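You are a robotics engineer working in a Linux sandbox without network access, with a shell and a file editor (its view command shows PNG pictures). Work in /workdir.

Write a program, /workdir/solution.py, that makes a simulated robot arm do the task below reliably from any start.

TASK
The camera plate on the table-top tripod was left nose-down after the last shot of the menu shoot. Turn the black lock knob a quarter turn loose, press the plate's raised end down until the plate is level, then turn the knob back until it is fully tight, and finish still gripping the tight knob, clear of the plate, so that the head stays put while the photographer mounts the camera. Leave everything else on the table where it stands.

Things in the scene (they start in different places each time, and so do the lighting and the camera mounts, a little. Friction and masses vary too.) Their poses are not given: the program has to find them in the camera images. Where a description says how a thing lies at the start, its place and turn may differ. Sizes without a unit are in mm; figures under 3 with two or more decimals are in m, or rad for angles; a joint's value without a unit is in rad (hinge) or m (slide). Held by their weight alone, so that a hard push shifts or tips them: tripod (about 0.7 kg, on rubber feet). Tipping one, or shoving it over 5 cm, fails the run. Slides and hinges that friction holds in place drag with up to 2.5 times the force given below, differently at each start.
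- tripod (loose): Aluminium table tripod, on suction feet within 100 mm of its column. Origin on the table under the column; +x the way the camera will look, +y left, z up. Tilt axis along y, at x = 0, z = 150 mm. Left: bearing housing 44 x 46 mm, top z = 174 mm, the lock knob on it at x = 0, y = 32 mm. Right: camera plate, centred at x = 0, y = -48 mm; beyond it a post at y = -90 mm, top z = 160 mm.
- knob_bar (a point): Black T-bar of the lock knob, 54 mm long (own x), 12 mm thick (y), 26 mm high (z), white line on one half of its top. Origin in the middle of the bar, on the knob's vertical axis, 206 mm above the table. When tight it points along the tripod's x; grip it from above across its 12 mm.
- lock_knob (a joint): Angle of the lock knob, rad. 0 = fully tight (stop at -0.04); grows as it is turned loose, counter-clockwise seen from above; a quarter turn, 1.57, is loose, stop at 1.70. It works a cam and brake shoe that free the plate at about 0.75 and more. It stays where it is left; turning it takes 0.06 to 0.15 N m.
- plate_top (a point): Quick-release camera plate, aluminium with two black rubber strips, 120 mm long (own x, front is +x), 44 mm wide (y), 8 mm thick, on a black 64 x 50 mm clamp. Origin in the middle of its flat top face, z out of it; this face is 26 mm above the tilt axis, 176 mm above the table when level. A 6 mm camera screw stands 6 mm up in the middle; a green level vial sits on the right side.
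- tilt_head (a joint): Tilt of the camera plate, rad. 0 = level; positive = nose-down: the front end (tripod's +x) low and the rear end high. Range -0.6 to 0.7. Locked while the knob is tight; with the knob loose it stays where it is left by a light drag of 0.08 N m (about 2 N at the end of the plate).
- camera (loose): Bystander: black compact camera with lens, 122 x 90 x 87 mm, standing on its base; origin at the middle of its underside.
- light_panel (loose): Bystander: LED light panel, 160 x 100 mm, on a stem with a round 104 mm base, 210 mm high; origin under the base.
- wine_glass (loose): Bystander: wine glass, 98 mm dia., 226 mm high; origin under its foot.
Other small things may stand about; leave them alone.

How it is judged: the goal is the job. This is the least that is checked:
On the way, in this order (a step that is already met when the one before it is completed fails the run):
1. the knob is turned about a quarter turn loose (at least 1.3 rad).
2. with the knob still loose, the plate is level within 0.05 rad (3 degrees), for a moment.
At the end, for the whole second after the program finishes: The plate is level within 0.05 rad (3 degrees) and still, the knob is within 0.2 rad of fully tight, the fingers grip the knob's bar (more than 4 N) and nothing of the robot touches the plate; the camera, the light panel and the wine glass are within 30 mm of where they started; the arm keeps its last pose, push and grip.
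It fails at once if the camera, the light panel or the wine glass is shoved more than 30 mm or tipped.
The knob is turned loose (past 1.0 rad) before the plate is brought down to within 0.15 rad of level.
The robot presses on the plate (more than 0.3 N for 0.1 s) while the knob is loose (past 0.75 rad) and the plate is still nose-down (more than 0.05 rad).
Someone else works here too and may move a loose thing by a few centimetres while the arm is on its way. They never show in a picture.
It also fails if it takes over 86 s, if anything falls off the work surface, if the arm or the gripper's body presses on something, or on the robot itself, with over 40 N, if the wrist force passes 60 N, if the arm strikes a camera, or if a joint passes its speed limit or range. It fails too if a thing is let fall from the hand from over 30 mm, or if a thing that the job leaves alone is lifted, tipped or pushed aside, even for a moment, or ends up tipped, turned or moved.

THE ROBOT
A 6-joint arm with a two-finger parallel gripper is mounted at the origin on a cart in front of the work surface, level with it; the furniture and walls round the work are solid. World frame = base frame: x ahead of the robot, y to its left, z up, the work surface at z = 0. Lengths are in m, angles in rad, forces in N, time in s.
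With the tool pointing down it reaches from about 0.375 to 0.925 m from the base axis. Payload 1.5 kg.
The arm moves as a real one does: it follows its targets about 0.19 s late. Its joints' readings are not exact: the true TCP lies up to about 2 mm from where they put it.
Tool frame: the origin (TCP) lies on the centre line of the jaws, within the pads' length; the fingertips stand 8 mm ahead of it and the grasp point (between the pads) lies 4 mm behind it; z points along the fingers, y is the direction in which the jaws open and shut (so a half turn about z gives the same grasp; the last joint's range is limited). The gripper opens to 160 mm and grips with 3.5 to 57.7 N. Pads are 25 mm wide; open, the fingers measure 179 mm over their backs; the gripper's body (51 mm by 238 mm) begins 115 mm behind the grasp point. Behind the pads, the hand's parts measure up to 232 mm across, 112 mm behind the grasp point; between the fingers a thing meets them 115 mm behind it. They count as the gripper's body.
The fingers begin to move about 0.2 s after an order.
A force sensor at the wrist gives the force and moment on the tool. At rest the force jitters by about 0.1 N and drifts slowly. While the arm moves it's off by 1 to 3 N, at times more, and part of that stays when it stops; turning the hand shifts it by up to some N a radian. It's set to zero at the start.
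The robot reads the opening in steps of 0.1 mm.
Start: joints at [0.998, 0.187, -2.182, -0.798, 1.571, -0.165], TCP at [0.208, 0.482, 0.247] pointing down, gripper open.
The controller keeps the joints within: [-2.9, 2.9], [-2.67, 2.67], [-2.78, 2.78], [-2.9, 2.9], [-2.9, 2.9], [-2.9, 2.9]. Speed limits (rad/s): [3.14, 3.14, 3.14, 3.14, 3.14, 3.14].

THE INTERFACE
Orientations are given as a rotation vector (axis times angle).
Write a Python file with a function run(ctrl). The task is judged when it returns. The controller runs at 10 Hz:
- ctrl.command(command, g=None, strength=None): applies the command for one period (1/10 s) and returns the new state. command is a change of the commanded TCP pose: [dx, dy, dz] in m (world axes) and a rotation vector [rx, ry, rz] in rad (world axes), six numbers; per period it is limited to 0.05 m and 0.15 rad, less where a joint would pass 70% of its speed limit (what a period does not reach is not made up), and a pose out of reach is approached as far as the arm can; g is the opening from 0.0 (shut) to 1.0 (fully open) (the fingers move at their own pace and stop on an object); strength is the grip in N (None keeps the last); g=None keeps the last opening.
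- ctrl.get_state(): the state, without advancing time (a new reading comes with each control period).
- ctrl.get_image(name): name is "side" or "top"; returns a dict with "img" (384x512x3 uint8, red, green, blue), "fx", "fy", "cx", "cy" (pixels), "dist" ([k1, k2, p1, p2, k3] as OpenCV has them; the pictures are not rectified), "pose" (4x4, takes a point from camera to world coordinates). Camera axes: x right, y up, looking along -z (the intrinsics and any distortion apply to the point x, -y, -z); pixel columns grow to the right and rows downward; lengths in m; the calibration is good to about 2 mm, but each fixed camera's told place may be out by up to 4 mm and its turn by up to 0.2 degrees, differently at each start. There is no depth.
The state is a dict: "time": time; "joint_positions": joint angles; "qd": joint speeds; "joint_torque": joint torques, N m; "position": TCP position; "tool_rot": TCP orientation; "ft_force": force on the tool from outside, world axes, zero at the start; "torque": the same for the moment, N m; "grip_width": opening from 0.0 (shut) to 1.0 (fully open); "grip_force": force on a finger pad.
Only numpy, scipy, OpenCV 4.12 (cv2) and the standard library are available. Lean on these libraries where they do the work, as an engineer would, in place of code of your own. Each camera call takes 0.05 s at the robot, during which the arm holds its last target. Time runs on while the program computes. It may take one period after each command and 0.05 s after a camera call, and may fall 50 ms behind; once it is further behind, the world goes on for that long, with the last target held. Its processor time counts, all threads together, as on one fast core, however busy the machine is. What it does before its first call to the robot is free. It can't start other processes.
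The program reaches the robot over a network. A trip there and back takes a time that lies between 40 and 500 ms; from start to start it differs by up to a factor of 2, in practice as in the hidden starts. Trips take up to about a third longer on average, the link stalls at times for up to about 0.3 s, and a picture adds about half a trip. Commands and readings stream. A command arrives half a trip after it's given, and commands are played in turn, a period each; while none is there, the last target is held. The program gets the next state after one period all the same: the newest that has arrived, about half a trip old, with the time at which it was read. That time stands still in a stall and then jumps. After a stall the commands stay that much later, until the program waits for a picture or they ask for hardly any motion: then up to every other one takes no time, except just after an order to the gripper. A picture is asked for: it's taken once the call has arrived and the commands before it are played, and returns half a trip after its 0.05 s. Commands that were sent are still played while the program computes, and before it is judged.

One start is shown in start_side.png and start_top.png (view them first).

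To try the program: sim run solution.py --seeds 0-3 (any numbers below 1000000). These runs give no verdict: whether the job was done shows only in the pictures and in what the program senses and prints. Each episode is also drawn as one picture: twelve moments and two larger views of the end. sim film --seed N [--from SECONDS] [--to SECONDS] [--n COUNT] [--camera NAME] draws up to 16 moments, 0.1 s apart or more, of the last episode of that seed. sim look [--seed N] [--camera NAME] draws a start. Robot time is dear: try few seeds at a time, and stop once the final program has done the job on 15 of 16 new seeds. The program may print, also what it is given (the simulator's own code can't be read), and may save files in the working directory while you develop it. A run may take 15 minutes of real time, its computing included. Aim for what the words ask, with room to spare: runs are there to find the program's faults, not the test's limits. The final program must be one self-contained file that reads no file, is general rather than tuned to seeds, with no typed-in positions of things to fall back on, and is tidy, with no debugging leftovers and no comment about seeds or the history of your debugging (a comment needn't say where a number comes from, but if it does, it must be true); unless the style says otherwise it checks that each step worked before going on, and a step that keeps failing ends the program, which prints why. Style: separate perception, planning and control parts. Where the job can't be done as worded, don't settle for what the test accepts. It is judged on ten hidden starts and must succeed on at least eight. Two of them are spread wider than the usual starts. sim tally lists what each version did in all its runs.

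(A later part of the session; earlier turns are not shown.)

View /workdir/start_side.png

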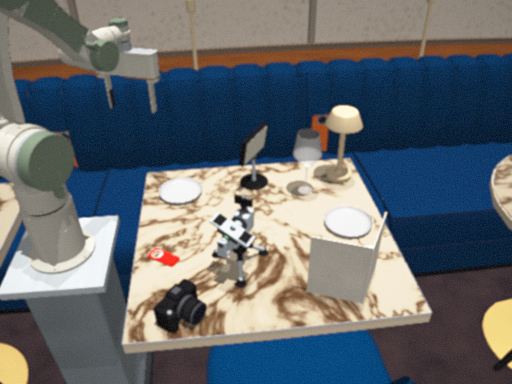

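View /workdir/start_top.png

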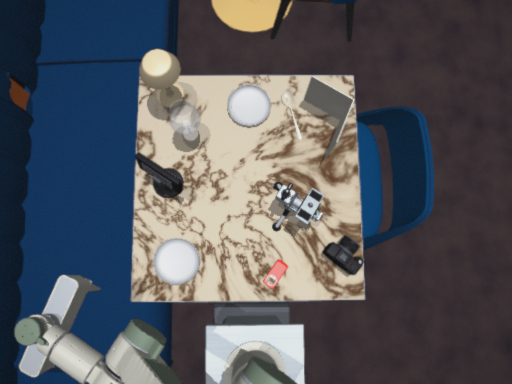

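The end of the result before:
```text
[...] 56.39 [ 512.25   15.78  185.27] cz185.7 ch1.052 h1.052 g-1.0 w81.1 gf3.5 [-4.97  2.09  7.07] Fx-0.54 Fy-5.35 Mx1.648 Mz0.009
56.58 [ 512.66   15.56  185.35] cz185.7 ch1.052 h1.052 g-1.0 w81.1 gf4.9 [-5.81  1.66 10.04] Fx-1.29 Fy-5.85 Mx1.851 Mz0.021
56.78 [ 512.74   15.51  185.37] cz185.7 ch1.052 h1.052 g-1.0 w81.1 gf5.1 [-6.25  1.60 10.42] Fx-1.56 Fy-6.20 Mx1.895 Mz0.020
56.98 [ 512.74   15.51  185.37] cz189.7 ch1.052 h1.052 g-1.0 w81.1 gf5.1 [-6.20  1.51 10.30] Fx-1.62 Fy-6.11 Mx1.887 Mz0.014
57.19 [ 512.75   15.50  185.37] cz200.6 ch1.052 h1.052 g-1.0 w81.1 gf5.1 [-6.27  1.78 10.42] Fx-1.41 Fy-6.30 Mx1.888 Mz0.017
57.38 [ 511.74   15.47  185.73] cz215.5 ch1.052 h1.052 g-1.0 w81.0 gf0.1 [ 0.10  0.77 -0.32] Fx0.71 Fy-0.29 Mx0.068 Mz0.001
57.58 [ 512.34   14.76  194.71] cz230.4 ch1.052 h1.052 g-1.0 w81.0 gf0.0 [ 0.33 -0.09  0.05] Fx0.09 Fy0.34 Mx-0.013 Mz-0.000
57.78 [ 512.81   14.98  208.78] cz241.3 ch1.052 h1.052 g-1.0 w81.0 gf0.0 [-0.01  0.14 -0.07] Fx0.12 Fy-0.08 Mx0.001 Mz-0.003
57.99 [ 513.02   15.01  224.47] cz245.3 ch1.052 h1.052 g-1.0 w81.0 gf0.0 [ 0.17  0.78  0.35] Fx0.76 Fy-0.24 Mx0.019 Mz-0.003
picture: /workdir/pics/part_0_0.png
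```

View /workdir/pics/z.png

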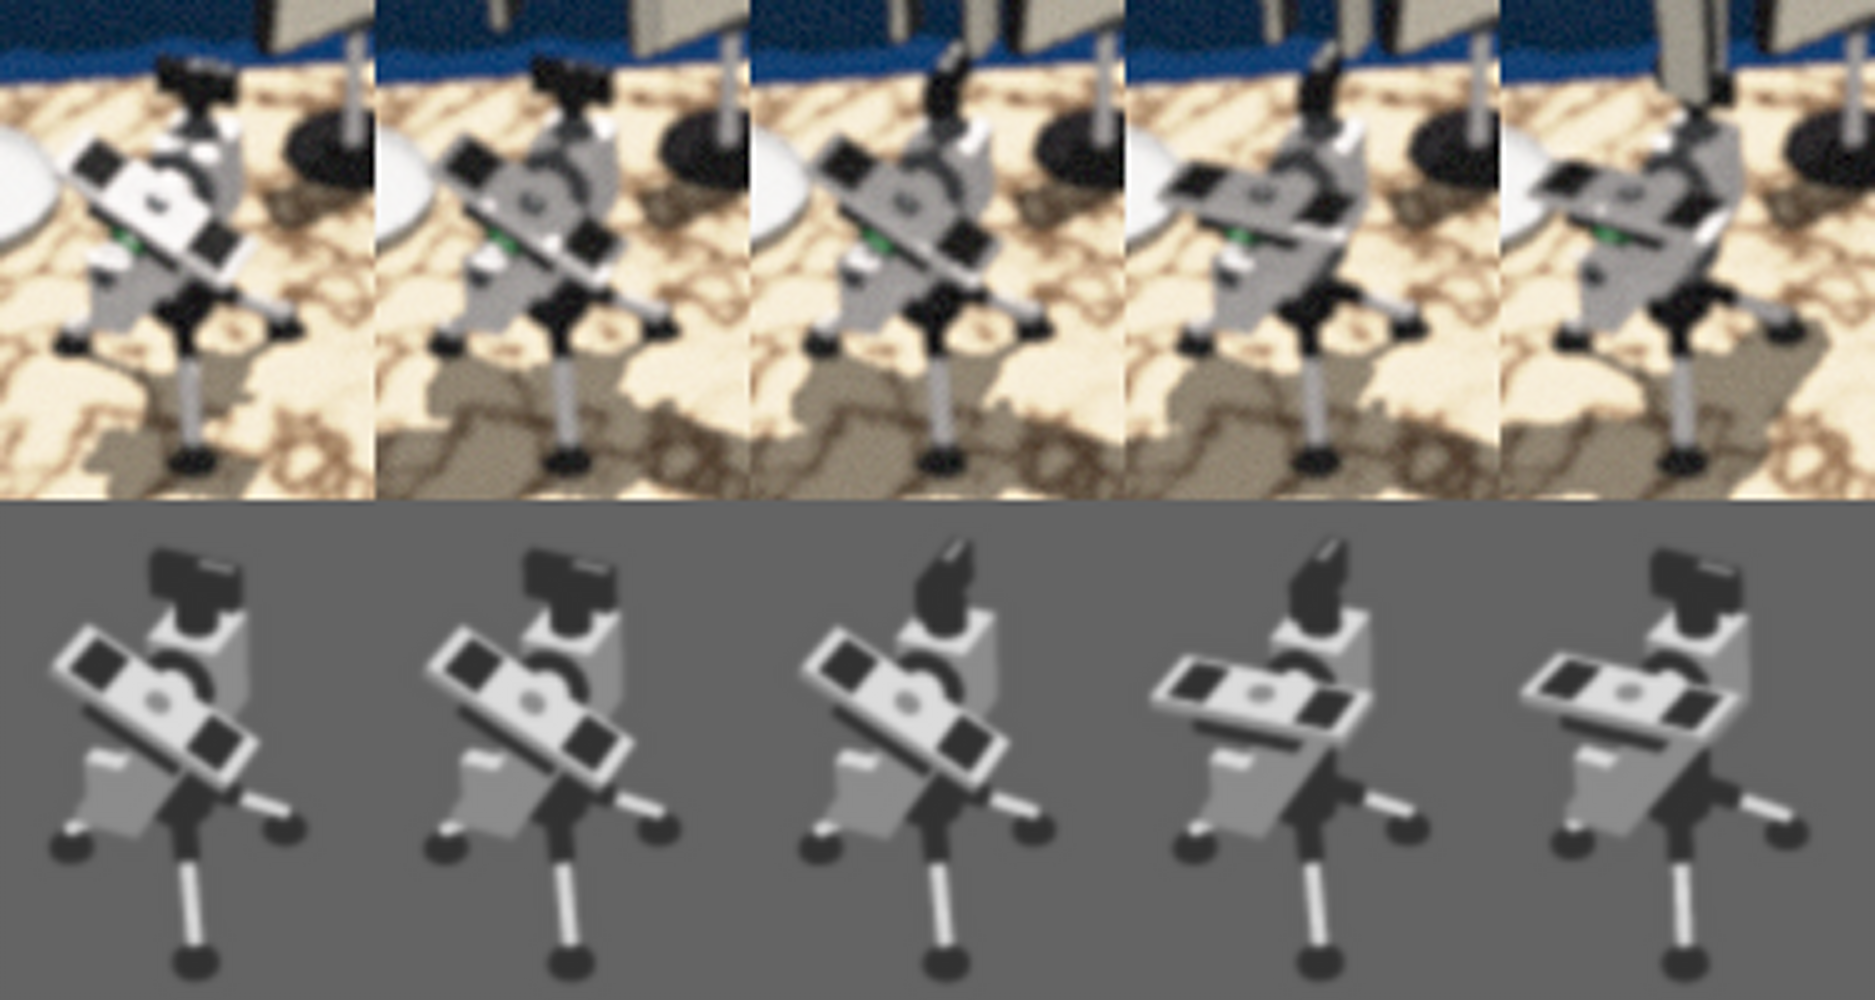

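```bash
cd /workdir; python3 - <<'E'
s=open('solution.py').read()
head=s[:s.index('# ---------------------------------------------------------------------------------------------\n# Planning')]
tail='''# ---------------------------------------------------------------------------------------------
# Planning
# ---------------------------------------------------------------------------------------------

TRAVEL_HEIGHT = 0.32
HOVER_HEIGHT = 0.240  # fingertips just above the knob, the tripod's highest part
ROUND_BAR_OPENING = BAR_LENGTH + 0.026  # the hand can turn about the bar
ASTRIDE_OPENING = BAR_THICKNESS + 0.026
PRESS_ARM = 0.050  # from the middle of the plate to the fingers' outer edges
PRESS_Y = -0.040  # towards the column's side of the plate, where a push tips the tripod less
PRESS_OPENING = 2 * (PRESS_ARM - FINGER_THICKNESS)
PRESS_LEAD = 0.12  # the press begins this much tilt above the plate
UP = np.array([0.0, 0.0, 1.0])


def tool_rotation(heading):
    """The tool pointing down, with its x axis at `heading`; the jaws open across that."""
    return Rotation.from_euler("xz", [np.pi, heading])


def direction(heading):
    return np.array([np.cos(heading), np.sin(heading), 0.0])


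def knob_position(pose):
    return frames(pose)["knob"][1]


def at_height(position, height):
    return np.r_[position[:2], height]


def wrist_flip(pose, position, heading, wrist_angle):
    """Whole half turns to add to the tripod's yaw so that the last joint works mid-range."""
    base_turn = np.arctan2(pose[Y], pose[X]) - np.arctan2(position[1], position[0])
    mid_range = heading + wrist_angle + base_turn
    return np.pi * np.round((mid_range - pose[YAW] - QUARTER_TURN / 2) / np.pi)


def press_position(pose, tilt):
    """TCP position at which the rear finger rests on the plate at the given tilt.

    The finger follows one spot of the plate round the tilt axis, so it does not scrape. The jaws
    are spread along the plate: the front finger meets it just as it comes level, and stops it.
    """
    spot = TILT_AXIS + rot_y(tilt) @ [-PRESS_ARM, PRESS_Y, PLATE_FROM_AXIS[2]]
    turn, origin = frames(pose)["stand"]
    return origin + turn @ (spot + [PRESS_ARM, 0.0, TIP_AHEAD])


def press_path(pose):
    """(tilt, TCP position) for each period of the press, slow where the plate comes level."""
    tilt = max(pose[TILT], 0.0) + PRESS_LEAD
    while tilt > -0.12:
        yield tilt, press_position(pose, tilt)
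        tilt -= PERIOD * np.interp(tilt, [0.05, 0.13], [0.035, 0.12])


def eased(duration):
    """Progress from 0 to 1, one value a period, with a smooth start and stop."""
    count = int(np.ceil(max(duration, 0.3) / PERIOD))
    return (1 - np.cos(np.pi * np.arange(1, count + 1) / count)) / 2


def line(start, end):
    return lambda s: start + s * (end - start)


def swing(start, end):
    """Path that goes round the robot's base, and so stays within reach."""
    polar = line(*(np.array([np.hypot(p[0], p[1]), np.arctan2(p[1], p[0]), p[2]])
                   for p in (start, end)))

    def path(s):
        radius, bearing, height = polar(s)
        return radius * direction(bearing) + height * UP
    return path


# ---------------------------------------------------------------------------------------------
# Control
# ---------------------------------------------------------------------------------------------

LIGHT_GRIP, FIRM_GRIP = 5.0, 30.0
TOUCH_MOMENT = 0.08  # a finger touches something from the side
BUMP_FORCE = 8.0
LEVEL_FORCE = 9.0  # well above the tilt's drag: both fingers are on the plate
LEAN_FORCE = 10.0  # on the knob while it is turned, or the feet slip before the knob does
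REST_FORCE = 3.0
STOP_MOMENT = 0.07  # rise above the knob's drag that marks its stop
COMPLIANCE = 0.00003  # m of give a period for each N of force error
TURN_RATE = 0.85


class Arm:
    """Keeps the tool pointing down, and steers its position and heading."""

    def __init__(self, ctrl):
        self.ctrl = ctrl
        self.state = ctrl.get_state()
        self.adopt_measured_pose()
        tool_x = self.rotation.apply([1, 0, 0])
        self.heading = np.arctan2(tool_x[1], tool_x[0])

    @property
    def width(self):
        return self.state["grip_width"] * FULL_OPENING

    def adopt_measured_pose(self):
        """Commands are increments, so their running sum is tied to a reading taken at rest."""
        self.target = np.array(self.state["position"])
        self.rotation = Rotation.from_rotvec(self.state["tool_rot"])

    def step(self, position=None, heading=None, opening=None, strength=None):
        """One control period towards the given targets."""
        position = self.target if position is None else position
        heading = self.heading if heading is None else heading
        rotation = tool_rotation(heading)
        change = np.r_[position - self.target, (rotation * self.rotation.inv()).as_rotvec()]
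        self.target, self.heading, self.rotation = position, heading, rotation
        g = None if opening is None else float(np.clip(opening / FULL_OPENING, 0, 1))
        self.state = self.ctrl.command(change, g, strength)

    def reading(self):
        """Hold still until a fresh state arrives."""
        before = self.state["time"]
        while self.state["time"] <= before:
            self.step()
        return self.state

    def wait_for(self, condition, readings):
        for _ in range(readings):
            if condition():
                return True
            self.reading()
        return condition()

    def wrench(self):
        """Mean force and moment at the wrist while holding still."""
        states = [self.reading() for _ in range(3)]
        return (np.mean([s["ft_force"] for s in states], axis=0),
                np.mean([s["torque"] for s in states], axis=0))

    def twist(self):
        """Rotation vector from the measured orientation to the commanded one."""
        return (self.rotation * Rotation.from_rotvec(self.state["tool_rot"]).inv()).as_rotvec()

    def on_target(self):
        return (np.linalg.norm(self.target - self.state["position"]) < 0.0007
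                and np.linalg.norm(self.twist()) < 0.005)

    def settle(self):
        """In free space: wait for the arm to arrive, and make up what it falls short by."""
        goal = self.target
        for _ in range(3):
            if self.wait_for(self.on_target, 15):
                return
            self.adopt_measured_pose()
            self.move(goal)
        raise StepFailed("the arm does not reach its target")

    def follow(self, path, duration, heading=None, opening=None, guarded=False):
        """Run along path(0..1) while turning to `heading`."""
        start_force, start_heading = self.state["ft_force"], self.heading
        turn = 0.0 if heading is None else heading - start_heading
        for s in eased(max(duration, abs(turn) / TURN_RATE)):
            self.step(path(s), start_heading + s * turn, opening)
            opening = None
            if guarded and np.linalg.norm(self.state["ft_force"] - start_force) > BUMP_FORCE:
                raise StepFailed("the hand bumped into something")

    def move(self, position=None, heading=None, opening=None, speed=0.08, guarded=False):
        position = self.target if position is None else position
        duration = np.linalg.norm(position - self.target) / speed
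        self.follow(line(self.target, position), duration, heading, opening, guarded)

    def open_to(self, opening):
        self.step(opening=opening, strength=LIGHT_GRIP)
        if not self.wait_for(lambda: abs(self.width - opening) < 0.0015, 25):
            raise StepFailed("the fingers did not reach their opening")

    def feel_centre(self, size, gap):
        """Creep the jaws shut on a thing `size` wide. Returns how far off their middle it is."""
        rest = self.wrench()[1]
        opening = size + 2 * gap
        self.open_to(opening)
        for _ in range(60):
            opening = max(opening - 0.0006, size - 0.002)
            self.step(opening=opening)
            moment = (self.state["torque"] - rest) @ direction(self.heading)
            if abs(moment) > TOUCH_MOMENT or self.width < size + 0.0005:
                offset = np.sign(moment) * max(self.width - size, 0.0) / 2
                self.step(opening=self.width + 0.006)
                return offset * direction(self.heading + QUARTER_TURN)
        raise StepFailed("the fingers did not close on the knob")

    def holds_bar(self):
        return self.state["grip_force"] > FIRM_GRIP / 2 and abs(self.width - BAR_THICKNESS) < 0.002

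    def grip_bar(self):
        self.step(opening=0.0, strength=FIRM_GRIP)
        if not self.wait_for(self.holds_bar, 20):
            raise StepFailed(f"the knob's bar is not in the grip ({self.width * 1000:.1f} mm)")

    def press(self, path, along):
        """Follow a press path until the plate stops the hand. Returns the path's tilt there.

        The hand gives way `along` the plate, since a sideways push would rock the tripod.
        """
        rest, give = self.wrench()[0], 0.0
        for tilt, position in path:
            force = self.state["ft_force"] - rest
            if force[2] > LEVEL_FORCE:
                return tilt
            if force[2] > 1.0:
                give = np.clip(give + COMPLIANCE * (force @ along + 0.5), -0.005, 0.005)
            self.step(position + give * along)
        raise StepFailed("the fingers did not meet the level plate")


class KnobHold:
    """Turns the gripped knob while leaning on it."""

    def __init__(self, arm):
        self.arm = arm
        self.rest = arm.wrench()[0][2]
        self.floor = arm.target[2] - 0.005
        arm.grip_bar()
        self.lean(LEAN_FORCE)

    def push(self):
        return self.arm.state["ft_force"][2] - self.rest

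    def step(self, heading=None, force=LEAN_FORCE):
        height = self.arm.target[2] - COMPLIANCE / 2 * np.clip(force - self.push(), -10, 10)
        self.arm.step(at_height(self.arm.target, max(height, self.floor)), heading)

    def lean(self, force):
        for _ in range(20):
            if abs(self.push() - force) < 0.4 * LEAN_FORCE:
                return
            self.step(force=force)

    def turn_to(self, heading):
        headings = line(self.arm.heading, heading)
        for s in eased(abs(heading - self.arm.heading) / 0.55):
            self.step(headings(s))
        for _ in range(15):
            if abs(self.arm.twist()[2]) < 0.02:
                break
            self.step()
        if not self.arm.holds_bar():
            raise StepFailed("the knob slipped in the grip")

    def turn_to_stop(self, last_heading):
        """Creep clockwise until the knob's stop is felt, or as far as `last_heading`."""
        drag = self.arm.state["torque"][2]
        while self.arm.heading > last_heading:
            self.step(self.arm.heading - 0.08 * PERIOD)
            if self.arm.state["torque"][2] > drag + STOP_MOMENT:
                self.step(self.arm.heading - self.arm.twist()[2])
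                return


# ---------------------------------------------------------------------------------------------
# Task
# ---------------------------------------------------------------------------------------------

TRIES = 3
LEVEL_TOLERANCE = 0.025
LOOSE_ENOUGH, TIGHT_ENOUGH = 1.42, 0.08


class Job:
    def __init__(self, ctrl):
        self.arm, self.tripod = Arm(ctrl), Tracker(ctrl)
        self.flip = 0.0
        self.centred_by_touch = False

    def heading(self, knob_angle):
        """Hand heading that grips the bar when the knob stands at this angle."""
        return self.tripod.pose[YAW] + self.flip + knob_angle

    def look(self):
        """Follow the tripod. Returns whether it has been moved."""
        moved = self.tripod.update() > 0.004
        self.centred_by_touch &= not moved
        return moved

    def read_knob(self):
        """The bar lies as the hand turned it; the tripod under it may have slipped round."""
        self.tripod.pose[KNOB] = self.arm.heading - self.heading(0.0)
        self.look()
        self.tripod.pose[KNOB] = self.arm.heading - self.heading(0.0)
        return self.tripod.pose[KNOB]

    def withdraw(self):
        """Let go, and rise clear of the tripod."""
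        if self.arm.width < ASTRIDE_OPENING - 0.002:
            self.arm.open_to(ASTRIDE_OPENING)
        self.arm.move(at_height(self.arm.target, max(self.arm.target[2], HOVER_HEIGHT)))

    def descend(self, place, angle, opening):
        """Hover over place(pose) until the tripod is seen to stay put, then go down to it."""
        for _ in range(TRIES):
            self.arm.move(at_height(place(self.tripod.pose), HOVER_HEIGHT), self.heading(angle),
                          opening)
            if not self.look():
                break
        else:
            raise StepFailed("the tripod keeps moving")
        self.arm.settle()
        self.arm.move(place(self.tripod.pose), self.heading(angle), speed=0.035, guarded=True)
        self.arm.settle()

    def centre_on_bar(self, size, gap):
        """Correct the knob's position along the jaws by touch."""
        self.tripod.shift(self.arm.feel_centre(size, gap))
        self.arm.move(knob_position(self.tripod.pose))

    def take_knob(self):
        """Grip the bar right on the knob's axis, so that turning it does not drag the tripod."""
        angle = self.tripod.pose[KNOB]
        gap = 0.004
        if self.centred_by_touch:
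            self.descend(knob_position, angle, ASTRIDE_OPENING)
        if not self.centred_by_touch:
            gap = 0.008
            self.withdraw()
            lengthwise = angle + (QUARTER_TURN if angle < QUARTER_TURN / 2 else -QUARTER_TURN)
            self.descend(knob_position, lengthwise, ROUND_BAR_OPENING)
            self.centre_on_bar(BAR_LENGTH, gap)
            self.arm.open_to(ROUND_BAR_OPENING)
            self.arm.move(heading=self.heading(angle))
            self.arm.settle()
        self.centre_on_bar(BAR_THICKNESS, gap)
        self.arm.settle()
        self.centred_by_touch = True
        return KnobHold(self.arm)

    def approach(self):
        arm = self.arm
        arm.move(at_height(arm.target, TRAVEL_HEIGHT), opening=ROUND_BAR_OPENING, speed=0.12)
        self.tripod.find()
        arm.wrench()
        arm.adopt_measured_pose()
        pose = self.tripod.pose
        self.flip = wrist_flip(pose, arm.target, arm.heading, arm.state["joint_positions"][5])
        above = at_height(knob_position(pose), TRAVEL_HEIGHT)
        arm.follow(swing(arm.target, above), np.linalg.norm(above - arm.target) / 0.22,
                   self.heading(QUARTER_TURN))

    def loosen(self):
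        hold = self.take_knob()
        hold.turn_to(self.heading(QUARTER_TURN))
        angle = self.read_knob()
        hold.lean(REST_FORCE)
        self.withdraw()
        if angle < LOOSE_ENOUGH:
            raise StepFailed(f"the knob turned only {angle:.2f} rad")

    def level(self):
        self.descend(lambda pose: next(press_path(pose))[1], QUARTER_TURN, PRESS_OPENING)
        self.arm.press(press_path(self.tripod.pose), direction(self.tripod.pose[YAW]))
        self.withdraw()
        self.tripod.pose[TILT] = 0.0
        self.look()
        if abs(self.tripod.pose[TILT]) > LEVEL_TOLERANCE:
            raise StepFailed(f"the plate is tilted by {self.tripod.pose[TILT]:.3f} rad")

    def tighten(self):
        hold = self.take_knob()
        hold.turn_to(self.heading(0.06))
        hold.turn_to_stop(self.heading(-0.1))
        hold.lean(REST_FORCE)
        angle = self.read_knob()
        if angle > TIGHT_ENOUGH or not self.arm.holds_bar():
            raise StepFailed(f"the knob is not held tight ({angle:.2f} rad)")

    def attempt(self, step):
        for _ in range(TRIES):
            try:
                step()
                print(step.__name__, self.arm.state["time"], self.tripod.pose.round(4))
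                return
            except StepFailed as failure:
                print(f"{step.__name__}: {failure}")
                self.withdraw()
        raise StepFailed(f"'{step.__name__}' failed {TRIES} times")


def run(ctrl):
    job = Job(ctrl)
    try:
        for step in (job.approach, job.loosen, job.level, job.tighten):
            job.attempt(step)
    except StepFailed as failure:
        print(f"Giving up: {failure}")
        return
    pose = job.tripod.pose
    print(f"Done: plate at {pose[TILT]:+.3f} rad, knob at {pose[KNOB]:+.3f} rad and gripped")
'''
open('solution.py','w').write(head+tail)
E
cat > go.sh <<'E'
#!/bin/bash
./mk.sh; for s in "$@"; do sim run logged.py --seeds $s | grep -v "^1 run\|printed"; mv data/log_*.pkl data/L$s.pkl; done
E
chmod +x go.sh; ./go.sh 0; python3 show.py 0 3 5-90 | cut -d' ' -f1- | sed 's/\[[^]]*\] Fx/&/' 
```

```text
seed 0: ran (56.53 s, 1.47 s of it while the program computed)
  peaks (forces smoothed over 0.04 s; joint_speed as a share of its limit): {'wrist_N': 22.02, 'joint_speed': 0.41}
    approach 5.5333 [ 0.5329  0.0533 -0.5342  0.4624  0.    ]
    loosen 29.925 [ 0.531   0.0488 -0.5295  0.4585  1.5769]
    level 40.925 [ 5.3230e-01  4.9600e-02 -5.3200e-01 -5.0000e-04  1.5769e+00]
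    tighten 54.55 [ 0.5295  0.051  -0.5651 -0.0448 -0.0143]
    Done: plate at -0.045 rad, knob at -0.014 rad and gripped
seed 0 drawn, picture: /workdir/pics/film_14_0.png
5.23 [ 512.77  193.88  320.31] cz320.7 ch1.041 h1.061 g-1.0 w80.0 gf0.0 [ 1.01 -1.22 -0.44] Fx-0.57 Fy1.48 Mx-0.045 Mz-0.003
5.53 [ 538.12  123.73  319.58] cz320.5 ch1.037 h1.044 g-1.0 w80.0 gf0.0 [ 0.73 -0.74  0.42] Fx-0.27 Fy1.00 Mx-0.048 Mz-0.007
5.83 [ 547.66   86.74  319.71] cz320.5 ch1.037 h1.036 g-1.0 w80.0 gf0.0 [ 0.61 -0.75 -0.40] Fx-0.33 Fy0.91 Mx-0.044 Mz-0.004
6.12 [ 548.91   81.68  320.00] cz306.7 ch1.037 h1.038 g-1.0 w80.0 gf0.0 [ 0.24  0.25 -0.32] Fx0.33 Fy0.08 Mx-0.004 Mz-0.006
6.42 [ 550.06   81.10  315.34] cz274.8 ch1.037 h1.037 g-1.0 w80.0 gf0.0 [-0.41 -0.05 -0.02] Fx-0.25 Fy-0.33 Mx0.003 Mz-0.001
6.73 [ 549.36   80.84  287.84] cz246.8 ch1.037 h1.037 g-1.0 w80.0 gf0.0 [ 0.05 -0.40  0.18] Fx-0.32 Fy0.25 Mx-0.004 Mz-0.007
7.45 [ 549.51   80.79  240.94] cz240.5 ch1.037 h1.037 g-1.0 w80.0 gf0.0 [ 0.48 -0.20 -0.19] Fx0.07 Fy0.51 Mx-0.020 Mz-0.002
7.76 [ 549.28   80.81  240.31] cz239.7 ch1.037 h1.037 g-1.0 w80.0 gf0.0 [ 0.61  0.17 -0.31] Fx0.46 Fy0.44 Mx-0.018 Mz-0.006
8.06 [ 549.27   80.82  240.00] cz228.7 ch1.040 h1.037 g-1.0 w80.0 gf0.0 [ 0.76  0.15 -0.28] Fx0.52 Fy0.58 Mx-0.010 Mz-0.008
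8.36 [ 549.14   80.82  233.56] cz213.5 ch1.045 h1.039 g-1.0 w80.0 gf0.0 [ 0.06 -0.92  0.32] Fx-0.76 Fy0.52 Mx-0.008 Mz0.002
8.66 [ 548.63   80.70  218.89] cz206.5 ch1.047 h1.043 g-1.0 w80.0 gf0.0 [ 0.11 -0.91 -0.58] Fx-0.73 Fy0.56 Mx0.001 Mz0.004
8.95 [ 548.33   80.57  208.00] cz206.5 ch1.047 h1.047 g-1.0 w80.0 gf0.0 [-0.57 -0.35 -0.36] Fx-0.58 Fy-0.32 Mx-0.003 Mz-0.001
9.25 [ 548.62   80.58  206.44] cz206.5 ch1.047 h1.047 g-1.0 w80.0 gf0.0 [-0.07 -0.21  0.12] Fx-0.22 Fy0.05 Mx0.003 Mz0.002
9.55 [ 548.46   80.58  206.12] cz206.5 ch1.047 h1.047 g70.0 w80.0 gf0.0 [ 0.07 -0.21 -0.03] Fx-0.14 Fy0.16 Mx0.004 Mz-0.002
9.86 [ 548.42   80.58  206.03] cz206.5 ch1.047 h1.047 g-1.0 w80.0 gf0.0 [-0.18 -0.31 -0.10] Fx-0.36 Fy-0.00 Mx-0.002 Mz0.003
10.16 [ 548.41   80.59  206.00] cz206.5 ch1.047 h1.047 g-1.0 w70.2 gf0.0 [ 0.09 -0.29  0.07] Fx-0.20 Fy0.23 Mx-0.003 Mz-0.003
10.46 [ 548.41   80.58  206.01] cz206.5 ch1.047 h1.047 g68.2 w70.0 gf0.0 [ 0.02 -0.41  0.17] Fx-0.34 Fy0.22 Mx0.002 Mz0.001
10.75 [ 548.41   80.58  206.00] cz206.5 ch1.047 h1.047 g66.4 w69.5 gf0.0 [-0.13 -0.25  0.01] Fx-0.28 Fy0.01 Mx-0.005 Mz0.000
11.04 [ 548.41   80.59  206.01] cz206.5 ch1.047 h1.047 g64.6 w67.6 gf0.0 [-0.04 -0.29  0.06] Fx-0.27 Fy0.11 Mx0.002 Mz-0.001
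11.36 [ 548.41   80.58  206.00] cz206.5 ch1.047 h1.047 g62.8 w65.8 gf0.0 [-0.07 -0.30  0.03] Fx-0.30 Fy0.09 Mx0.003 Mz-0.003
11.65 [ 548.42   80.58  206.01] cz206.5 ch1.047 h1.047 g61.0 w64.1 gf0.0 [-0.01 -0.22  0.10] Fx-0.19 Fy0.10 Mx-0.000 Mz0.000
11.96 [ 548.41   80.59  206.01] cz206.5 ch1.047 h1.047 g59.2 w62.1 gf0.0 [ 0.09 -0.35  0.03] Fx-0.26 Fy0.25 Mx-0.000 Mz0.007
12.24 [ 548.41   80.58  206.01] cz206.5 ch1.047 h1.047 g57.4 w60.5 gf0.0 [ 0.03 -0.31 -0.09] Fx-0.25 Fy0.19 Mx0.004 Mz-0.001
12.56 [ 548.41   80.58  206.01] cz206.5 ch1.047 h1.047 g55.6 w58.6 gf0.0 [-0.02 -0.35  0.01] Fx-0.32 Fy0.15 Mx0.003 Mz-0.001
12.85 [ 548.41   80.58  206.01] cz206.5 ch1.047 h1.047 g53.8 w56.9 gf0.0 [-0.01 -0.33  0.02] Fx-0.29 Fy0.16 Mx0.002 Mz-0.004
13.15 [ 548.41   80.59  206.01] cz206.5 ch1.047 h1.047 g52.0 w55.1 gf0.0 [ 0.20 -0.35  0.02] Fx-0.20 Fy0.34 Mx-0.002 Mz0.005
13.46 [ 548.44   80.55  206.01] cz206.5 ch1.047 h1.048 g60.2 w54.2 gf5.0 [ 0.33 -0.42 -0.36] Fx-0.20 Fy0.49 Mx-0.080 Mz0.025
13.76 [ 548.43   80.56  206.01] cz206.5 ch1.047 h1.048 g-1.0 w54.2 gf5.0 [ 0.31 -0.44 -0.29] Fx-0.23 Fy0.49 Mx-0.080 Mz0.030
14.06 [ 548.41   80.60  206.01] cz206.5 ch1.047 h1.047 g-1.0 w60.0 gf0.0 [-0.11 -0.09  0.06] Fx-0.13 Fy-0.05 Mx0.009 Mz0.001
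14.36 [ 548.39   80.59  205.92] cz206.5 ch1.047 h1.047 g-1.0 w73.8 gf0.0 [-0.20 -0.21 -0.00] Fx-0.28 Fy-0.07 Mx0.011 Mz0.002
14.64 [ 548.38   80.58  205.91] cz206.5 ch1.005 h1.047 g-1.0 w79.9 gf0.0 [-0.20 -0.34 -0.08] Fx-0.39 Fy0.00 Mx0.004 Mz-0.003
14.96 [ 548.40   80.46  205.91] cz206.5 ch0.794 h1.039 g-1.0 w80.0 gf0.0 [-0.07 -0.06  0.12] Fx-0.09 Fy-0.03 Mx0.002 Mz0.002
15.26 [ 548.40   80.46  205.91] cz206.5 ch0.455 h0.920 g-1.0 w80.0 gf0.0 [ 0.42 -0.23 -0.34] Fx0.07 Fy0.48 Mx-0.019 Mz0.002
15.55 [ 548.40   80.46  205.91] cz206.5 ch0.069 h0.660 g-1.0 w80.0 gf0.0 [ 1.08 -1.40 -0.53] Fx-0.00 Fy1.76 Mx-0.050 Mz-0.004
15.86 [ 548.40   80.46  205.91] cz206.5 ch-0.270 h0.288 g-1.0 w80.0 gf0.0 [ 2.32 -1.00 -0.45] Fx1.94 Fy1.62 Mx-0.062 Mz-0.020
16.16 [ 548.40   80.46  205.91] cz206.5 ch-0.481 h-0.082 g-1.0 w80.0 gf0.0 [ 2.39 -2.61 -0.07] Fx2.60 Fy2.41 Mx-0.092 Mz-0.030
16.40 [ 548.40   80.46  205.91] cz206.5 ch-0.523 h-0.323 g-1.0 w80.0 gf0.0 [ 1.56 -3.88  0.13] Fx2.71 Fy3.19 Mx-0.094 Mz-0.040
16.75 [ 548.41   80.47  205.92] cz206.5 ch-0.523 h-0.503 g-1.0 w80.0 gf0.0 [ 2.00 -3.56 -0.08] Fx3.47 Fy2.15 Mx-0.092 Mz-0.044
17.06 [ 548.40   80.45  205.91] cz206.5 ch-0.523 h-0.523 g-1.0 w80.0 gf0.0 [ 2.46 -4.00  0.07] Fx4.13 Fy2.24 Mx-0.090 Mz-0.040
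17.36 [ 548.41   80.45  205.91] cz206.5 ch-0.523 h-0.524 g28.0 w80.0 gf0.0 [ 2.29 -4.14 -0.08] Fx4.06 Fy2.44 Mx-0.086 Mz-0.046
17.65 [ 548.40   80.44  205.91] cz206.5 ch-0.523 h-0.524 g-1.0 w80.0 gf0.0 [ 2.33 -4.18 -0.19] Fx4.11 Fy2.46 Mx-0.093 Mz-0.041
17.95 [ 548.40   80.44  205.91] cz206.5 ch-0.523 h-0.524 g-1.0 w48.1 gf0.0 [ 2.32 -4.04 -0.13] Fx4.03 Fy2.34 Mx-0.086 Mz-0.040
18.26 [ 548.46   80.44  205.96] cz206.5 ch-0.523 h-0.524 g27.4 w28.1 gf0.0 [ 2.33 -4.18 -0.00] Fx4.11 Fy2.46 Mx-0.097 Mz-0.047
18.56 [ 548.45   80.45  205.95] cz206.5 ch-0.523 h-0.524 g25.6 w28.0 gf0.0 [ 2.11 -4.25 -0.03] Fx3.95 Fy2.62 Mx-0.102 Mz-0.046
18.85 [ 548.55   80.45  206.02] cz206.5 ch-0.523 h-0.524 g23.8 w26.9 gf0.0 [ 2.25 -4.22 -0.14] Fx4.06 Fy2.53 Mx-0.096 Mz-0.047
19.15 [ 548.56   80.45  206.04] cz206.5 ch-0.523 h-0.524 g22.0 w25.0 gf0.0 [ 2.45 -4.23 -0.14] Fx4.24 Fy2.44 Mx-0.094 Mz-0.051
19.45 [ 548.56   80.45  206.04] cz206.5 ch-0.523 h-0.524 g20.2 w23.3 gf0.0 [ 2.19 -4.17 -0.08] Fx3.98 Fy2.51 Mx-0.096 Mz-0.045
19.74 [ 548.56   80.45  206.03] cz206.5 ch-0.523 h-0.524 g18.4 w21.5 gf0.0 [ 2.21 -4.25 -0.12] Fx4.04 Fy2.57 Mx-0.094 Mz-0.045
20.04 [ 548.55   80.43  206.02] cz206.5 ch-0.523 h-0.524 g16.6 w19.7 gf0.0 [ 2.20 -4.16 -0.04] Fx3.99 Fy2.50 Mx-0.109 Mz-0.050
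20.36 [ 548.55   80.06  206.06] cz206.5 ch-0.523 h-0.524 g-1.0 w17.8 gf0.6 [ 1.23 -4.69  0.86] Fx3.40 Fy3.45 Mx-0.392 Mz-0.051
20.65 [ 548.39   79.54  205.95] cz206.5 ch-0.523 h-0.524 g-1.0 w16.2 gf2.1 [-0.13 -5.55  2.35] Fx2.67 Fy4.88 Mx-0.803 Mz-0.060
20.96 [ 547.37   78.33  205.91] cz206.5 ch-0.523 h-0.523 g-1.0 w24.9 gf0.0 [ 2.28 -4.01 -0.15] Fx3.98 Fy2.34 Mx-0.103 Mz-0.045
21.26 [ 546.86   77.56  206.04] cz206.5 ch-0.523 h-0.523 g-1.0 w24.9 gf0.0 [ 2.36 -3.85  0.05] Fx3.97 Fy2.15 Mx-0.081 Mz-0.043
21.56 [ 546.77   77.52  206.01] cz206.5 ch-0.523 h-0.523 g-1.0 w24.9 gf0.0 [ 2.22 -3.64  0.10] Fx3.74 Fy2.04 Mx-0.080 Mz-0.045
21.86 [ 546.76   77.51  206.01] cz206.5 ch-0.523 h-0.523 g-1.0 w24.7 gf0.0 [ 2.25 -3.81  0.00] Fx3.85 Fy2.17 Mx-0.076 Mz-0.041
22.16 [ 547.44   78.70  206.69] cz206.2 ch-0.523 h-0.522 g-1.0 w11.8 gf52.2 [ 3.00 -1.62  1.28] Fx3.40 Fy-0.10 Mx0.411 Mz0.059
22.45 [ 547.38   78.68  206.70] cz205.9 ch-0.523 h-0.522 g-1.0 w11.8 gf52.3 [ 3.13 -1.57  1.98] Fx3.50 Fy-0.21 Mx0.469 Mz0.059
22.76 [ 547.38   78.62  206.69] cz205.5 ch-0.523 h-0.522 g-1.0 w11.8 gf52.3 [ 2.86  0.11  3.85] Fx2.42 Fy-1.54 Mx0.852 Mz0.068
23.05 [ 547.78   78.76  206.51] cz205.3 ch-0.519 h-0.522 g-1.0 w11.8 gf52.4 [ 2.71  1.09  6.85] Fx1.82 Fy-2.33 Mx0.982 Mz0.070
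23.36 [ 547.95   78.85  206.43] cz205.2 ch-0.451 h-0.522 g-1.0 w11.8 gf52.4 [ 2.32  1.42  8.01] Fx1.32 Fy-2.42 Mx0.926 Mz0.082
23.66 [ 547.98   78.86  206.41] cz205.1 ch-0.308 h-0.496 g-1.0 w11.8 gf52.6 [ 0.88  1.11  9.24] Fx0.27 Fy-1.45 Mx0.814 Mz-0.201
23.96 [ 548.00   78.86  206.39] cz205.1 ch-0.106 h-0.395 g-1.0 w11.8 gf52.6 [  1.36   1.85  10.13] Fx0.57 Fy-2.28 Mx0.858 Mz-0.205
24.26 [ 548.01   78.84  206.39] cz205.1 ch0.135 h-0.225 g-1.0 w11.8 gf52.6 [  1.30   2.24  10.74] Fx0.81 Fy-2.52 Mx1.017 Mz-0.201
24.55 [ 548.01   78.80  206.39] cz205.1 ch0.389 h-0.012 g-1.0 w11.8 gf52.6 [  0.64   3.09  10.96] Fx0.65 Fy-3.13 Mx1.216 Mz-0.179
24.86 [ 548.02   78.79  206.40] cz205.2 ch0.630 h0.242 g-1.0 w11.8 gf52.6 [  0.77   3.80  10.40] Fx1.72 Fy-3.52 Mx1.334 Mz-0.168
25.15 [ 548.02   78.77  206.40] cz205.2 ch0.832 h0.485 g-1.0 w11.8 gf52.6 [-0.25  3.87 10.39] Fx1.64 Fy-3.54 Mx1.372 Mz-0.159
25.46 [ 548.04   78.76  206.40] cz205.2 ch0.975 h0.717 g-1.0 w11.8 gf52.6 [-0.69  5.08  9.92] Fx2.87 Fy-4.28 Mx1.324 Mz-0.148
25.76 [ 548.04   78.77  206.40] cz205.2 ch1.043 h0.894 g-1.0 w11.8 gf52.6 [-0.77  5.39 10.89] Fx3.78 Fy-3.96 Mx1.230 Mz-0.145
26.04 [ 548.05   78.76  206.40] cz205.2 ch1.047 h1.001 g-1.0 w11.8 gf52.6 [-1.03  4.92 10.38] Fx3.64 Fy-3.49 Mx1.148 Mz-0.144
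26.82 [ 548.06   78.76  206.41] cz205.3 ch1.047 h1.045 g-1.0 w11.8 gf52.6 [-1.29  4.89  9.69] Fx3.63 Fy-3.54 Mx1.108 Mz-0.133
26.92 [ 548.04   78.76  206.40] cz205.6 ch1.047 h1.045 g-1.0 w11.8 gf52.6 [-1.24  4.93  9.67] Fx3.69 Fy-3.52 Mx1.101 Mz-0.132
27.43 [ 548.05   78.76  206.39] cz205.9 ch1.047 h1.045 g-1.0 w11.8 gf52.6 [-1.21  5.04  9.67] Fx3.80 Fy-3.55 Mx1.104 Mz-0.136
27.73 [ 548.04   78.76  206.40] cz206.2 ch1.047 h1.045 g-1.0 w11.8 gf52.6 [-1.15  4.98  9.64] Fx3.78 Fy-3.47 Mx1.072 Mz-0.131
28.02 [ 547.95   78.75  206.42] cz206.5 ch1.047 h1.045 g-1.0 w11.8 gf52.6 [ 0.69  4.96  7.93] Fx4.68 Fy-1.87 Mx0.663 Mz-0.133
28.32 [ 547.76   78.66  206.51] cz206.7 ch1.047 h1.045 g-1.0 w11.8 gf52.5 [ 1.00  4.62  7.34] Fx4.53 Fy-1.44 Mx0.517 Mz-0.128
28.42 [ 547.69   78.63  206.53] cz206.9 ch1.047 h1.045 g-1.0 w11.8 gf52.5 [ 0.88  4.77  7.29] Fx4.59 Fy-1.62 Mx0.469 Mz-0.135
28.93 [ 547.50   78.55  206.63] cz207.0 ch1.047 h1.045 g-1.0 w11.8 gf52.5 [ 1.53  4.41  6.15] Fx4.61 Fy-0.88 Mx0.340 Mz-0.132
29.22 [ 547.66   78.42  206.99] cz207.0 ch1.047 h1.046 g-1.0 w12.8 gf2.3 [ 2.59  4.35  5.07] Fx5.08 Fy0.08 Mx0.068 Mz-0.026
29.52 [ 544.70   76.37  204.45] cz210.2 ch1.047 h1.046 g-1.0 w37.9 gf0.0 [-0.64  0.89 -0.97] Fx0.45 Fy-1.00 Mx0.040 Mz-0.007
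29.82 [ 545.03   76.85  205.26] cz237.3 ch1.047 h1.046 g-1.0 w38.0 gf0.0 [ 0.39  0.60 -0.16] Fx0.72 Fy0.04 Mx-0.018 Mz-0.009
30.12 [ 546.59   77.04  222.92] cz240.5 ch1.047 h1.047 g-1.0 w38.0 gf0.0 [-0.06 -0.17  0.83] Fx-0.18 Fy0.03 Mx-0.001 Mz-0.003
30.43 [ 546.36   76.92  239.26] cz240.5 ch1.044 h1.049 g-1.0 w39.4 gf0.0 [ 0.48  0.70 -0.53] Fx0.85 Fy0.06 Mx0.033 Mz-0.004
30.72 [ 542.92   62.65  239.38] cz240.5 ch1.042 h1.047 g-1.0 w80.0 gf0.0 [-0.71  0.92 -0.57] Fx0.44 Fy-1.07 Mx0.020 Mz-0.004
31.52 [ 530.29    3.73  240.02] cz240.5 ch1.041 h1.041 g-1.0 w81.0 gf0.0 [ 0.19  0.09 -0.10] Fx0.18 Fy0.12 Mx-0.005 Mz-0.005
31.82 [ 530.14    3.30  240.00] cz237.4 ch1.041 h1.042 g-1.0 w81.0 gf0.0 [ 0.44  0.30  0.04] Fx0.48 Fy0.23 Mx0.007 Mz-0.003
32.12 [ 530.59    3.10  239.87] cz224.1 ch1.038 h1.041 g-1.0 w81.0 gf0.0 [ 0.27  0.33  0.65] Fx0.42 Fy0.07 Mx0.000 Mz-0.005
32.42 [ 530.48    3.08  229.19] cz210.8 ch1.036 h1.039 g-1.0 w81.0 gf0.0 [ 0.17 -0.18  0.10] Fx-0.07 Fy0.24 Mx-0.007 Mz-0.004
32.72 [ 530.70    3.53  215.14] cz207.7 ch1.035 h1.036 g-1.0 w81.0 gf0.0 [ 0.55  0.25  0.49] Fx0.49 Fy0.35 Mx0.008 Mz-0.005
33.02 [ 530.97    4.26  207.84] cz207.7 ch1.035 h1.036 g-1.0 w81.0 gf0.0 [ 0.12  0.20  0.03] Fx0.23 Fy0.00 Mx0.013 Mz0.003
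33.33 [ 531.13    4.33  207.49] cz207.7 ch1.035 h1.036 g-1.0 w81.0 gf0.0 [ 0.33  0.17  0.27] Fx0.32 Fy0.20 Mx0.006 Mz-0.008
33.62 [ 531.03    4.34  207.27] cz207.0 ch1.035 h1.036 g-1.0 w81.0 gf0.0 [ 0.23  0.20  0.11] Fx0.29 Fy0.10 Mx-0.002 Mz-0.004
33.92 [ 530.57    4.60  206.90] cz206.0 ch1.035 h1.035 g-1.0 w81.0 gf0.0 [ 0.32  0.08  0.53] Fx0.23 Fy0.23 Mx0.006 Mz0.002
34.22 [ 529.14    5.44  205.85] cz204.8 ch1.035 h1.036 g-1.0 w81.0 gf0.0 [ 0.00 -0.01 -0.05] Fx-0.01 Fy0.01 Mx0.003 Mz0.002
34.52 [ 527.71    6.30  204.81] cz203.7 ch1.035 h1.035 g-1.0 w81.0 gf0.0 [ 0.57  0.02  0.35] Fx0.30 Fy0.48 Mx-0.009 Mz-0.002
34.83 [ 526.28    7.16  203.79] cz202.4 ch1.035 h1.035 g-1.0 w81.0 gf0.0 [ 0.37  0.15  0.35] Fx0.32 Fy0.25 Mx-0.000 Mz-0.004
35.12 [ 525.62    7.60  203.27] cz201.1 ch1.035 h1.036 g-1.0 w81.0 gf1.5 [ 0.88 -0.92  2.73] Fx-0.34 Fy1.23 Mx-0.035 Mz0.024
35.42 [ 523.76    8.70  201.48] cz199.8 ch1.035 h1.035 g-1.0 w81.0 gf1.9 [ 0.44 -1.25  3.79] Fx-0.85 Fy1.02 Mx0.072 Mz0.026
35.72 [ 522.26    9.60  199.89] cz198.3 ch1.035 h1.036 g-1.0 w81.0 gf2.1 [-0.51 -0.50  4.47] Fx-0.69 Fy-0.18 Mx0.290 Mz0.037
36.02 [ 520.94   10.41  198.38] cz196.9 ch1.035 h1.036 g-1.0 w81.0 gf2.3 [-1.43 -0.64  6.09] Fx-1.28 Fy-0.91 Mx0.561 Mz0.043
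36.33 [ 519.63   11.19  196.85] cz195.4 ch1.035 h1.036 g-1.0 w81.0 gf2.3 [-1.30 -0.14  5.23] Fx-0.78 Fy-1.05 Mx0.611 Mz0.041
36.62 [ 518.41   11.92  195.34] cz193.8 ch1.035 h1.036 g-1.0 w81.0 gf2.3 [-1.75  0.07  4.89] Fx-0.83 Fy-1.55 Mx0.612 Mz0.038
36.92 [ 517.29   12.58  193.85] cz192.2 ch1.035 h1.036 g-1.0 w81.0 gf2.3 [-1.49  0.25  5.03] Fx-0.54 Fy-1.41 Mx0.664 Mz0.046
37.23 [ 516.22   13.21  192.33] cz190.6 ch1.035 h1.036 g-1.0 w81.0 gf2.3 [-1.63 -0.29  5.16] Fx-1.08 Fy-1.26 Mx0.689 Mz0.044
37.52 [ 515.18   13.82  190.75] cz189.1 ch1.035 h1.035 g-1.0 w81.0 gf2.2 [-1.53 -0.25  4.73] Fx-1.00 Fy-1.19 Mx0.654 Mz0.040
37.83 [ 514.21   14.38  189.20] cz188.0 ch1.035 h1.035 g-1.0 w81.0 gf2.1 [-1.34  0.20  4.31] Fx-0.51 Fy-1.25 Mx0.592 Mz0.023
38.12 [ 513.52   14.78  188.04] cz187.3 ch1.035 h1.035 g-1.0 w81.0 gf1.9 [-1.03 -0.08  4.23] Fx-0.59 Fy-0.84 Mx0.491 Mz0.011
38.42 [ 513.02   15.08  187.17] cz186.7 ch1.035 h1.035 g-1.0 w81.0 gf1.8 [-0.10  0.09  3.92] Fx0.03 Fy-0.13 Mx0.362 Mz0.003
38.73 [ 512.67   15.28  186.54] cz186.2 ch1.035 h1.035 g-1.0 w81.0 gf1.7 [ 0.31  0.34  3.32] Fx0.45 Fy0.09 Mx0.245 Mz-0.010
39.02 [ 512.37   15.44  185.99] cz185.7 ch1.035 h1.035 g-1.0 w81.0 gf1.6 [ 0.62  0.38  3.15] Fx0.64 Fy0.34 Mx0.188 Mz-0.012
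39.33 [ 512.12   15.61  185.45] cz185.2 ch1.035 h1.035 g-1.0 w81.0 gf1.6 [ 0.26  0.69  3.06] Fx0.73 Fy-0.13 Mx0.211 Mz-0.020
39.62 [ 511.86   15.76  184.89] cz184.7 ch1.035 h1.036 g-1.0 w81.0 gf1.7 [ 0.36  0.97  3.43] Fx1.02 Fy-0.18 Mx0.276 Mz-0.026
39.92 [ 511.80   15.81  184.63] cz184.1 ch1.035 h1.036 g-1.0 w81.0 gf3.3 [-1.73  1.07  6.85] Fx0.04 Fy-2.03 Mx0.757 Mz-0.015
40.23 [ 511.83   15.81  184.57] cz185.9 ch1.035 h1.036 g-1.0 w81.0 gf5.4 [-4.39  1.06 10.80] Fx-1.32 Fy-4.30 Mx1.349 Mz-0.000
40.52 [ 511.82   15.81  184.55] cz212.1 ch1.035 h1.036 g-1.0 w81.0 gf6.2 [-4.82  0.85 12.53] Fx-1.72 Fy-4.54 Mx1.484 Mz0.001
40.83 [ 509.97   15.98  198.00] cz238.3 ch1.035 h1.035 g-1.0 w81.0 gf0.0 [ 0.01  0.23 -0.15] Fx0.20 Fy-0.11 Mx-0.021 Mz0.001
41.54 [ 510.54   16.14  238.98] cz240.5 ch1.037 h1.035 g-1.0 w81.0 gf0.0 [ 0.37  0.16 -0.03] Fx0.33 Fy0.23 Mx-0.008 Mz-0.001
41.83 [ 512.52   18.48  240.44] cz240.5 ch1.041 h1.035 g-1.0 w76.5 gf0.0 [-0.48 -0.70 -0.02] Fx-0.85 Fy-0.05 Mx0.003 Mz0.003
42.13 [ 525.50   39.42  240.04] cz240.5 ch1.045 h1.039 g-1.0 w38.5 gf0.0 [ 0.21 -0.99 -0.22] Fx-0.75 Fy0.68 Mx0.003 Mz-0.002
42.87 [ 548.31   76.84  240.03] cz240.5 ch1.045 h1.044 g-1.0 w38.0 gf0.0 [ 0.61  0.26 -0.07] Fx0.53 Fy0.39 Mx0.000 Mz-0.002
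43.17 [ 548.49   77.11  240.02] cz233.5 ch1.046 h1.045 g-1.0 w38.0 gf0.0 [ 0.48  0.09 -0.00] Fx0.32 Fy0.37 Mx-0.004 Mz-0.007
43.47 [ 549.26   77.23  237.39] cz218.2 ch1.049 h1.045 g-1.0 w38.0 gf0.0 [ 0.57  0.00  0.14] Fx0.29 Fy0.49 Mx-0.005 Mz-0.008
43.77 [ 548.14   77.24  223.63] cz207.3 ch1.051 h1.048 g-1.0 w38.0 gf0.0 [ 0.18 -0.11  0.51] Fx-0.01 Fy0.21 Mx0.007 Mz0.001
44.06 [ 547.59   77.22  210.48] cz206.5 ch1.051 h1.050 g-1.0 w38.0 gf0.0 [ 0.20 -0.54 -0.28] Fx-0.37 Fy0.44 Mx-0.001 Mz-0.005
44.37 [ 547.85   77.22  206.79] cz206.5 ch1.051 h1.051 g-1.0 w38.0 gf0.0 [-0.17  0.16 -0.39] Fx0.05 Fy-0.23 Mx0.006 Mz-0.002
44.65 [ 547.70   77.23  206.21] cz206.5 ch1.051 h1.051 g-1.0 w38.0 gf0.0 [ 0.08 -0.17 -0.19] Fx-0.11 Fy0.15 Mx0.001 Mz-0.002
44.97 [ 547.61   77.33  206.05] cz206.5 ch1.051 h1.051 g-1.0 w38.0 gf0.0 [ 0.06  0.06 -0.45] Fx0.09 Fy0.02 Mx0.004 Mz0.000
45.26 [ 547.58   77.34  206.01] cz206.5 ch1.051 h1.051 g-1.0 w35.7 gf0.0 [ 0.16 -0.04 -0.24] Fx0.04 Fy0.16 Mx0.009 Mz-0.001
45.57 [ 547.59   77.35  206.01] cz206.5 ch1.051 h1.051 g19.4 w20.0 gf0.0 [-0.08 -0.07 -0.19] Fx-0.10 Fy-0.04 Mx0.010 Mz0.001
45.86 [ 547.58   77.35  206.01] cz206.5 ch1.051 h1.051 g17.6 w20.0 gf0.0 [ 0.04  0.09 -0.33] Fx0.10 Fy-0.01 Mx-0.001 Mz0.008
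46.15 [ 547.58   77.34  206.01] cz206.5 ch1.051 h1.051 g15.8 w18.6 gf0.0 [ 0.02  0.07 -0.23] Fx0.07 Fy-0.02 Mx0.009 Mz0.003
46.47 [ 547.55   77.38  205.98] cz206.5 ch1.051 h1.051 g14.0 w16.7 gf0.5 [ 0.00  0.20 -0.12] Fx0.17 Fy-0.09 Mx0.090 Mz0.001
46.75 [ 547.62   77.43  206.10] cz206.5 ch1.051 h1.052 g-1.0 w15.3 gf3.9 [-1.16  0.14  1.61] Fx-0.45 Fy-1.08 Mx0.322 Mz0.010
47.07 [ 546.94   77.61  205.54] cz206.5 ch1.051 h1.052 g-1.0 w22.2 gf0.0 [-0.12 -0.01 -0.22] Fx-0.07 Fy-0.10 Mx-0.002 Mz0.002
47.37 [ 545.61   78.42  205.80] cz206.5 ch1.051 h1.052 g-1.0 w22.7 gf0.0 [ 0.14  0.09  0.20] Fx0.15 Fy0.08 Mx0.012 Mz-0.001
47.67 [ 545.54   78.42  205.96] cz206.5 ch1.051 h1.051 g0.0 w22.7 gf0.0 [ 0.11  0.07  0.02] Fx0.12 Fy0.06 Mx0.012 Mz-0.001
47.96 [ 545.54   78.42  206.00] cz206.5 ch1.051 h1.051 g-1.0 w22.7 gf0.0 [ 0.21  0.19  0.19] Fx0.27 Fy0.09 Mx0.008 Mz-0.004
48.27 [ 546.55   78.08  206.94] cz206.4 ch1.051 h1.052 g-1.0 w11.8 gf37.1 [ 1.79 -1.17  1.32] Fx-0.13 Fy2.14 Mx-0.458 Mz0.095
48.57 [ 546.53   78.09  206.95] cz206.0 ch1.051 h1.052 g-1.0 w11.8 gf37.1 [ 2.18 -1.62  1.80] Fx-0.32 Fy2.70 Mx-0.556 Mz0.099
48.87 [ 546.48   78.11  206.95] cz205.6 ch1.051 h1.051 g-1.0 w11.8 gf37.1 [ 2.80 -1.96  2.71] Fx-0.30 Fy3.41 Mx-0.695 Mz0.097
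49.16 [ 546.74   78.22  206.77] cz205.3 ch1.051 h1.051 g-1.0 w11.8 gf37.2 [ 1.48 -1.89  7.98] Fx-0.90 Fy2.25 Mx-0.421 Mz0.106
49.47 [ 546.84   78.23  206.75] cz205.3 ch1.009 h1.051 g-1.0 w11.8 gf37.3 [-0.35 -2.15 10.98] Fx-2.02 Fy0.81 Mx0.057 Mz0.103
49.77 [ 546.84   78.25  206.73] cz205.4 ch0.886 h1.033 g-1.0 w11.8 gf37.3 [-1.46 -2.54 12.40] Fx-2.91 Fy0.10 Mx0.276 Mz0.139
50.07 [ 546.75   78.35  206.72] cz205.5 ch0.696 h0.946 g-1.0 w11.8 gf37.3 [-2.04 -1.74 13.39] Fx-2.57 Fy-0.59 Mx0.554 Mz0.143
50.37 [ 546.59   78.57  206.69] cz205.7 ch0.462 h0.787 g-1.0 w11.8 gf37.4 [-4.43 -2.04 16.55] Fx-4.52 Fy-1.65 Mx0.925 Mz0.146
50.67 [ 546.43   78.93  206.67] cz206.0 ch0.208 h0.572 g-1.0 w11.8 gf37.4 [-7.45 -0.61 19.78] Fx-6.53 Fy-3.48 Mx1.070 Mz0.141
50.97 [ 546.28   79.36  206.69] cz206.4 ch-0.036 h0.326 g-1.0 w11.8 gf37.3 [-6.69 -1.59 19.08] Fx-6.77 Fy-0.64 Mx0.595 Mz0.141
51.26 [ 546.07   79.80  206.69] cz206.8 ch-0.243 h0.130 g-1.0 w11.8 gf37.2 [-4.70 -1.61 17.63] Fx-4.80 Fy0.95 Mx0.233 Mz0.135
51.56 [ 545.89   80.31  206.73] cz207.1 ch-0.390 h-0.096 g-1.0 w11.8 gf37.2 [-1.32 -1.22 13.29] Fx-1.17 Fy1.28 Mx0.027 Mz0.139
51.86 [ 545.84   80.71  206.78] cz207.2 ch-0.461 h-0.286 g-1.0 w11.8 gf37.2 [ 1.60 -1.86  9.54] Fx2.07 Fy1.27 Mx0.208 Mz0.144
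52.17 [ 545.86   80.96  206.80] cz207.1 ch-0.466 h-0.413 g-1.0 w11.8 gf37.2 [ 3.89 -1.35  6.81] Fx4.10 Fy-0.37 Mx0.461 Mz0.140
52.45 [ 545.88   81.04  206.81] cz206.9 ch-0.474 h-0.458 g-1.0 w11.8 gf37.2 [ 4.15 -1.60  6.84] Fx4.43 Fy-0.45 Mx0.551 Mz0.119
52.77 [ 545.88   81.04  206.81] cz206.8 ch-0.498 h-0.463 g-1.0 w11.8 gf37.2 [ 4.44 -1.40  6.25] Fx4.59 Fy-0.78 Mx0.565 Mz0.143
53.06 [ 545.89   81.07  206.82] cz206.6 ch-0.522 h-0.479 g-1.0 w11.8 gf37.2 [ 4.52 -1.36  6.71] Fx4.63 Fy-0.93 Mx0.582 Mz0.139
53.37 [ 545.89   81.11  206.82] cz206.4 ch-0.546 h-0.503 g-1.0 w11.8 gf37.2 [ 4.31 -1.04  6.60] Fx4.27 Fy-1.21 Mx0.614 Mz0.115
53.67 [ 545.91   81.15  206.84] cz206.3 ch-0.570 h-0.527 g-1.0 w11.8 gf37.2 [ 4.35 -1.12  6.64] Fx4.31 Fy-1.26 Mx0.612 Mz0.119
53.97 [ 545.96   81.19  206.83] cz206.1 ch-0.594 h-0.551 g-1.0 w11.8 gf37.2 [ 4.18 -1.47  6.37] Fx4.32 Fy-0.98 Mx0.602 Mz0.116
54.26 [ 546.06   81.26  206.81] cz206.0 ch-0.618 h-0.574 g-1.0 w11.8 gf37.2 [ 3.34 -1.49  8.17] Fx3.60 Fy-0.63 Mx0.513 Mz0.161
54.55 [ 546.20   80.95  206.81] cz206.0 ch-0.579 h-0.594 g-1.0 w11.9 gf37.1 [ 3.78 -2.47  6.84] Fx4.50 Fy-0.12 Mx0.360 Mz0.447
```

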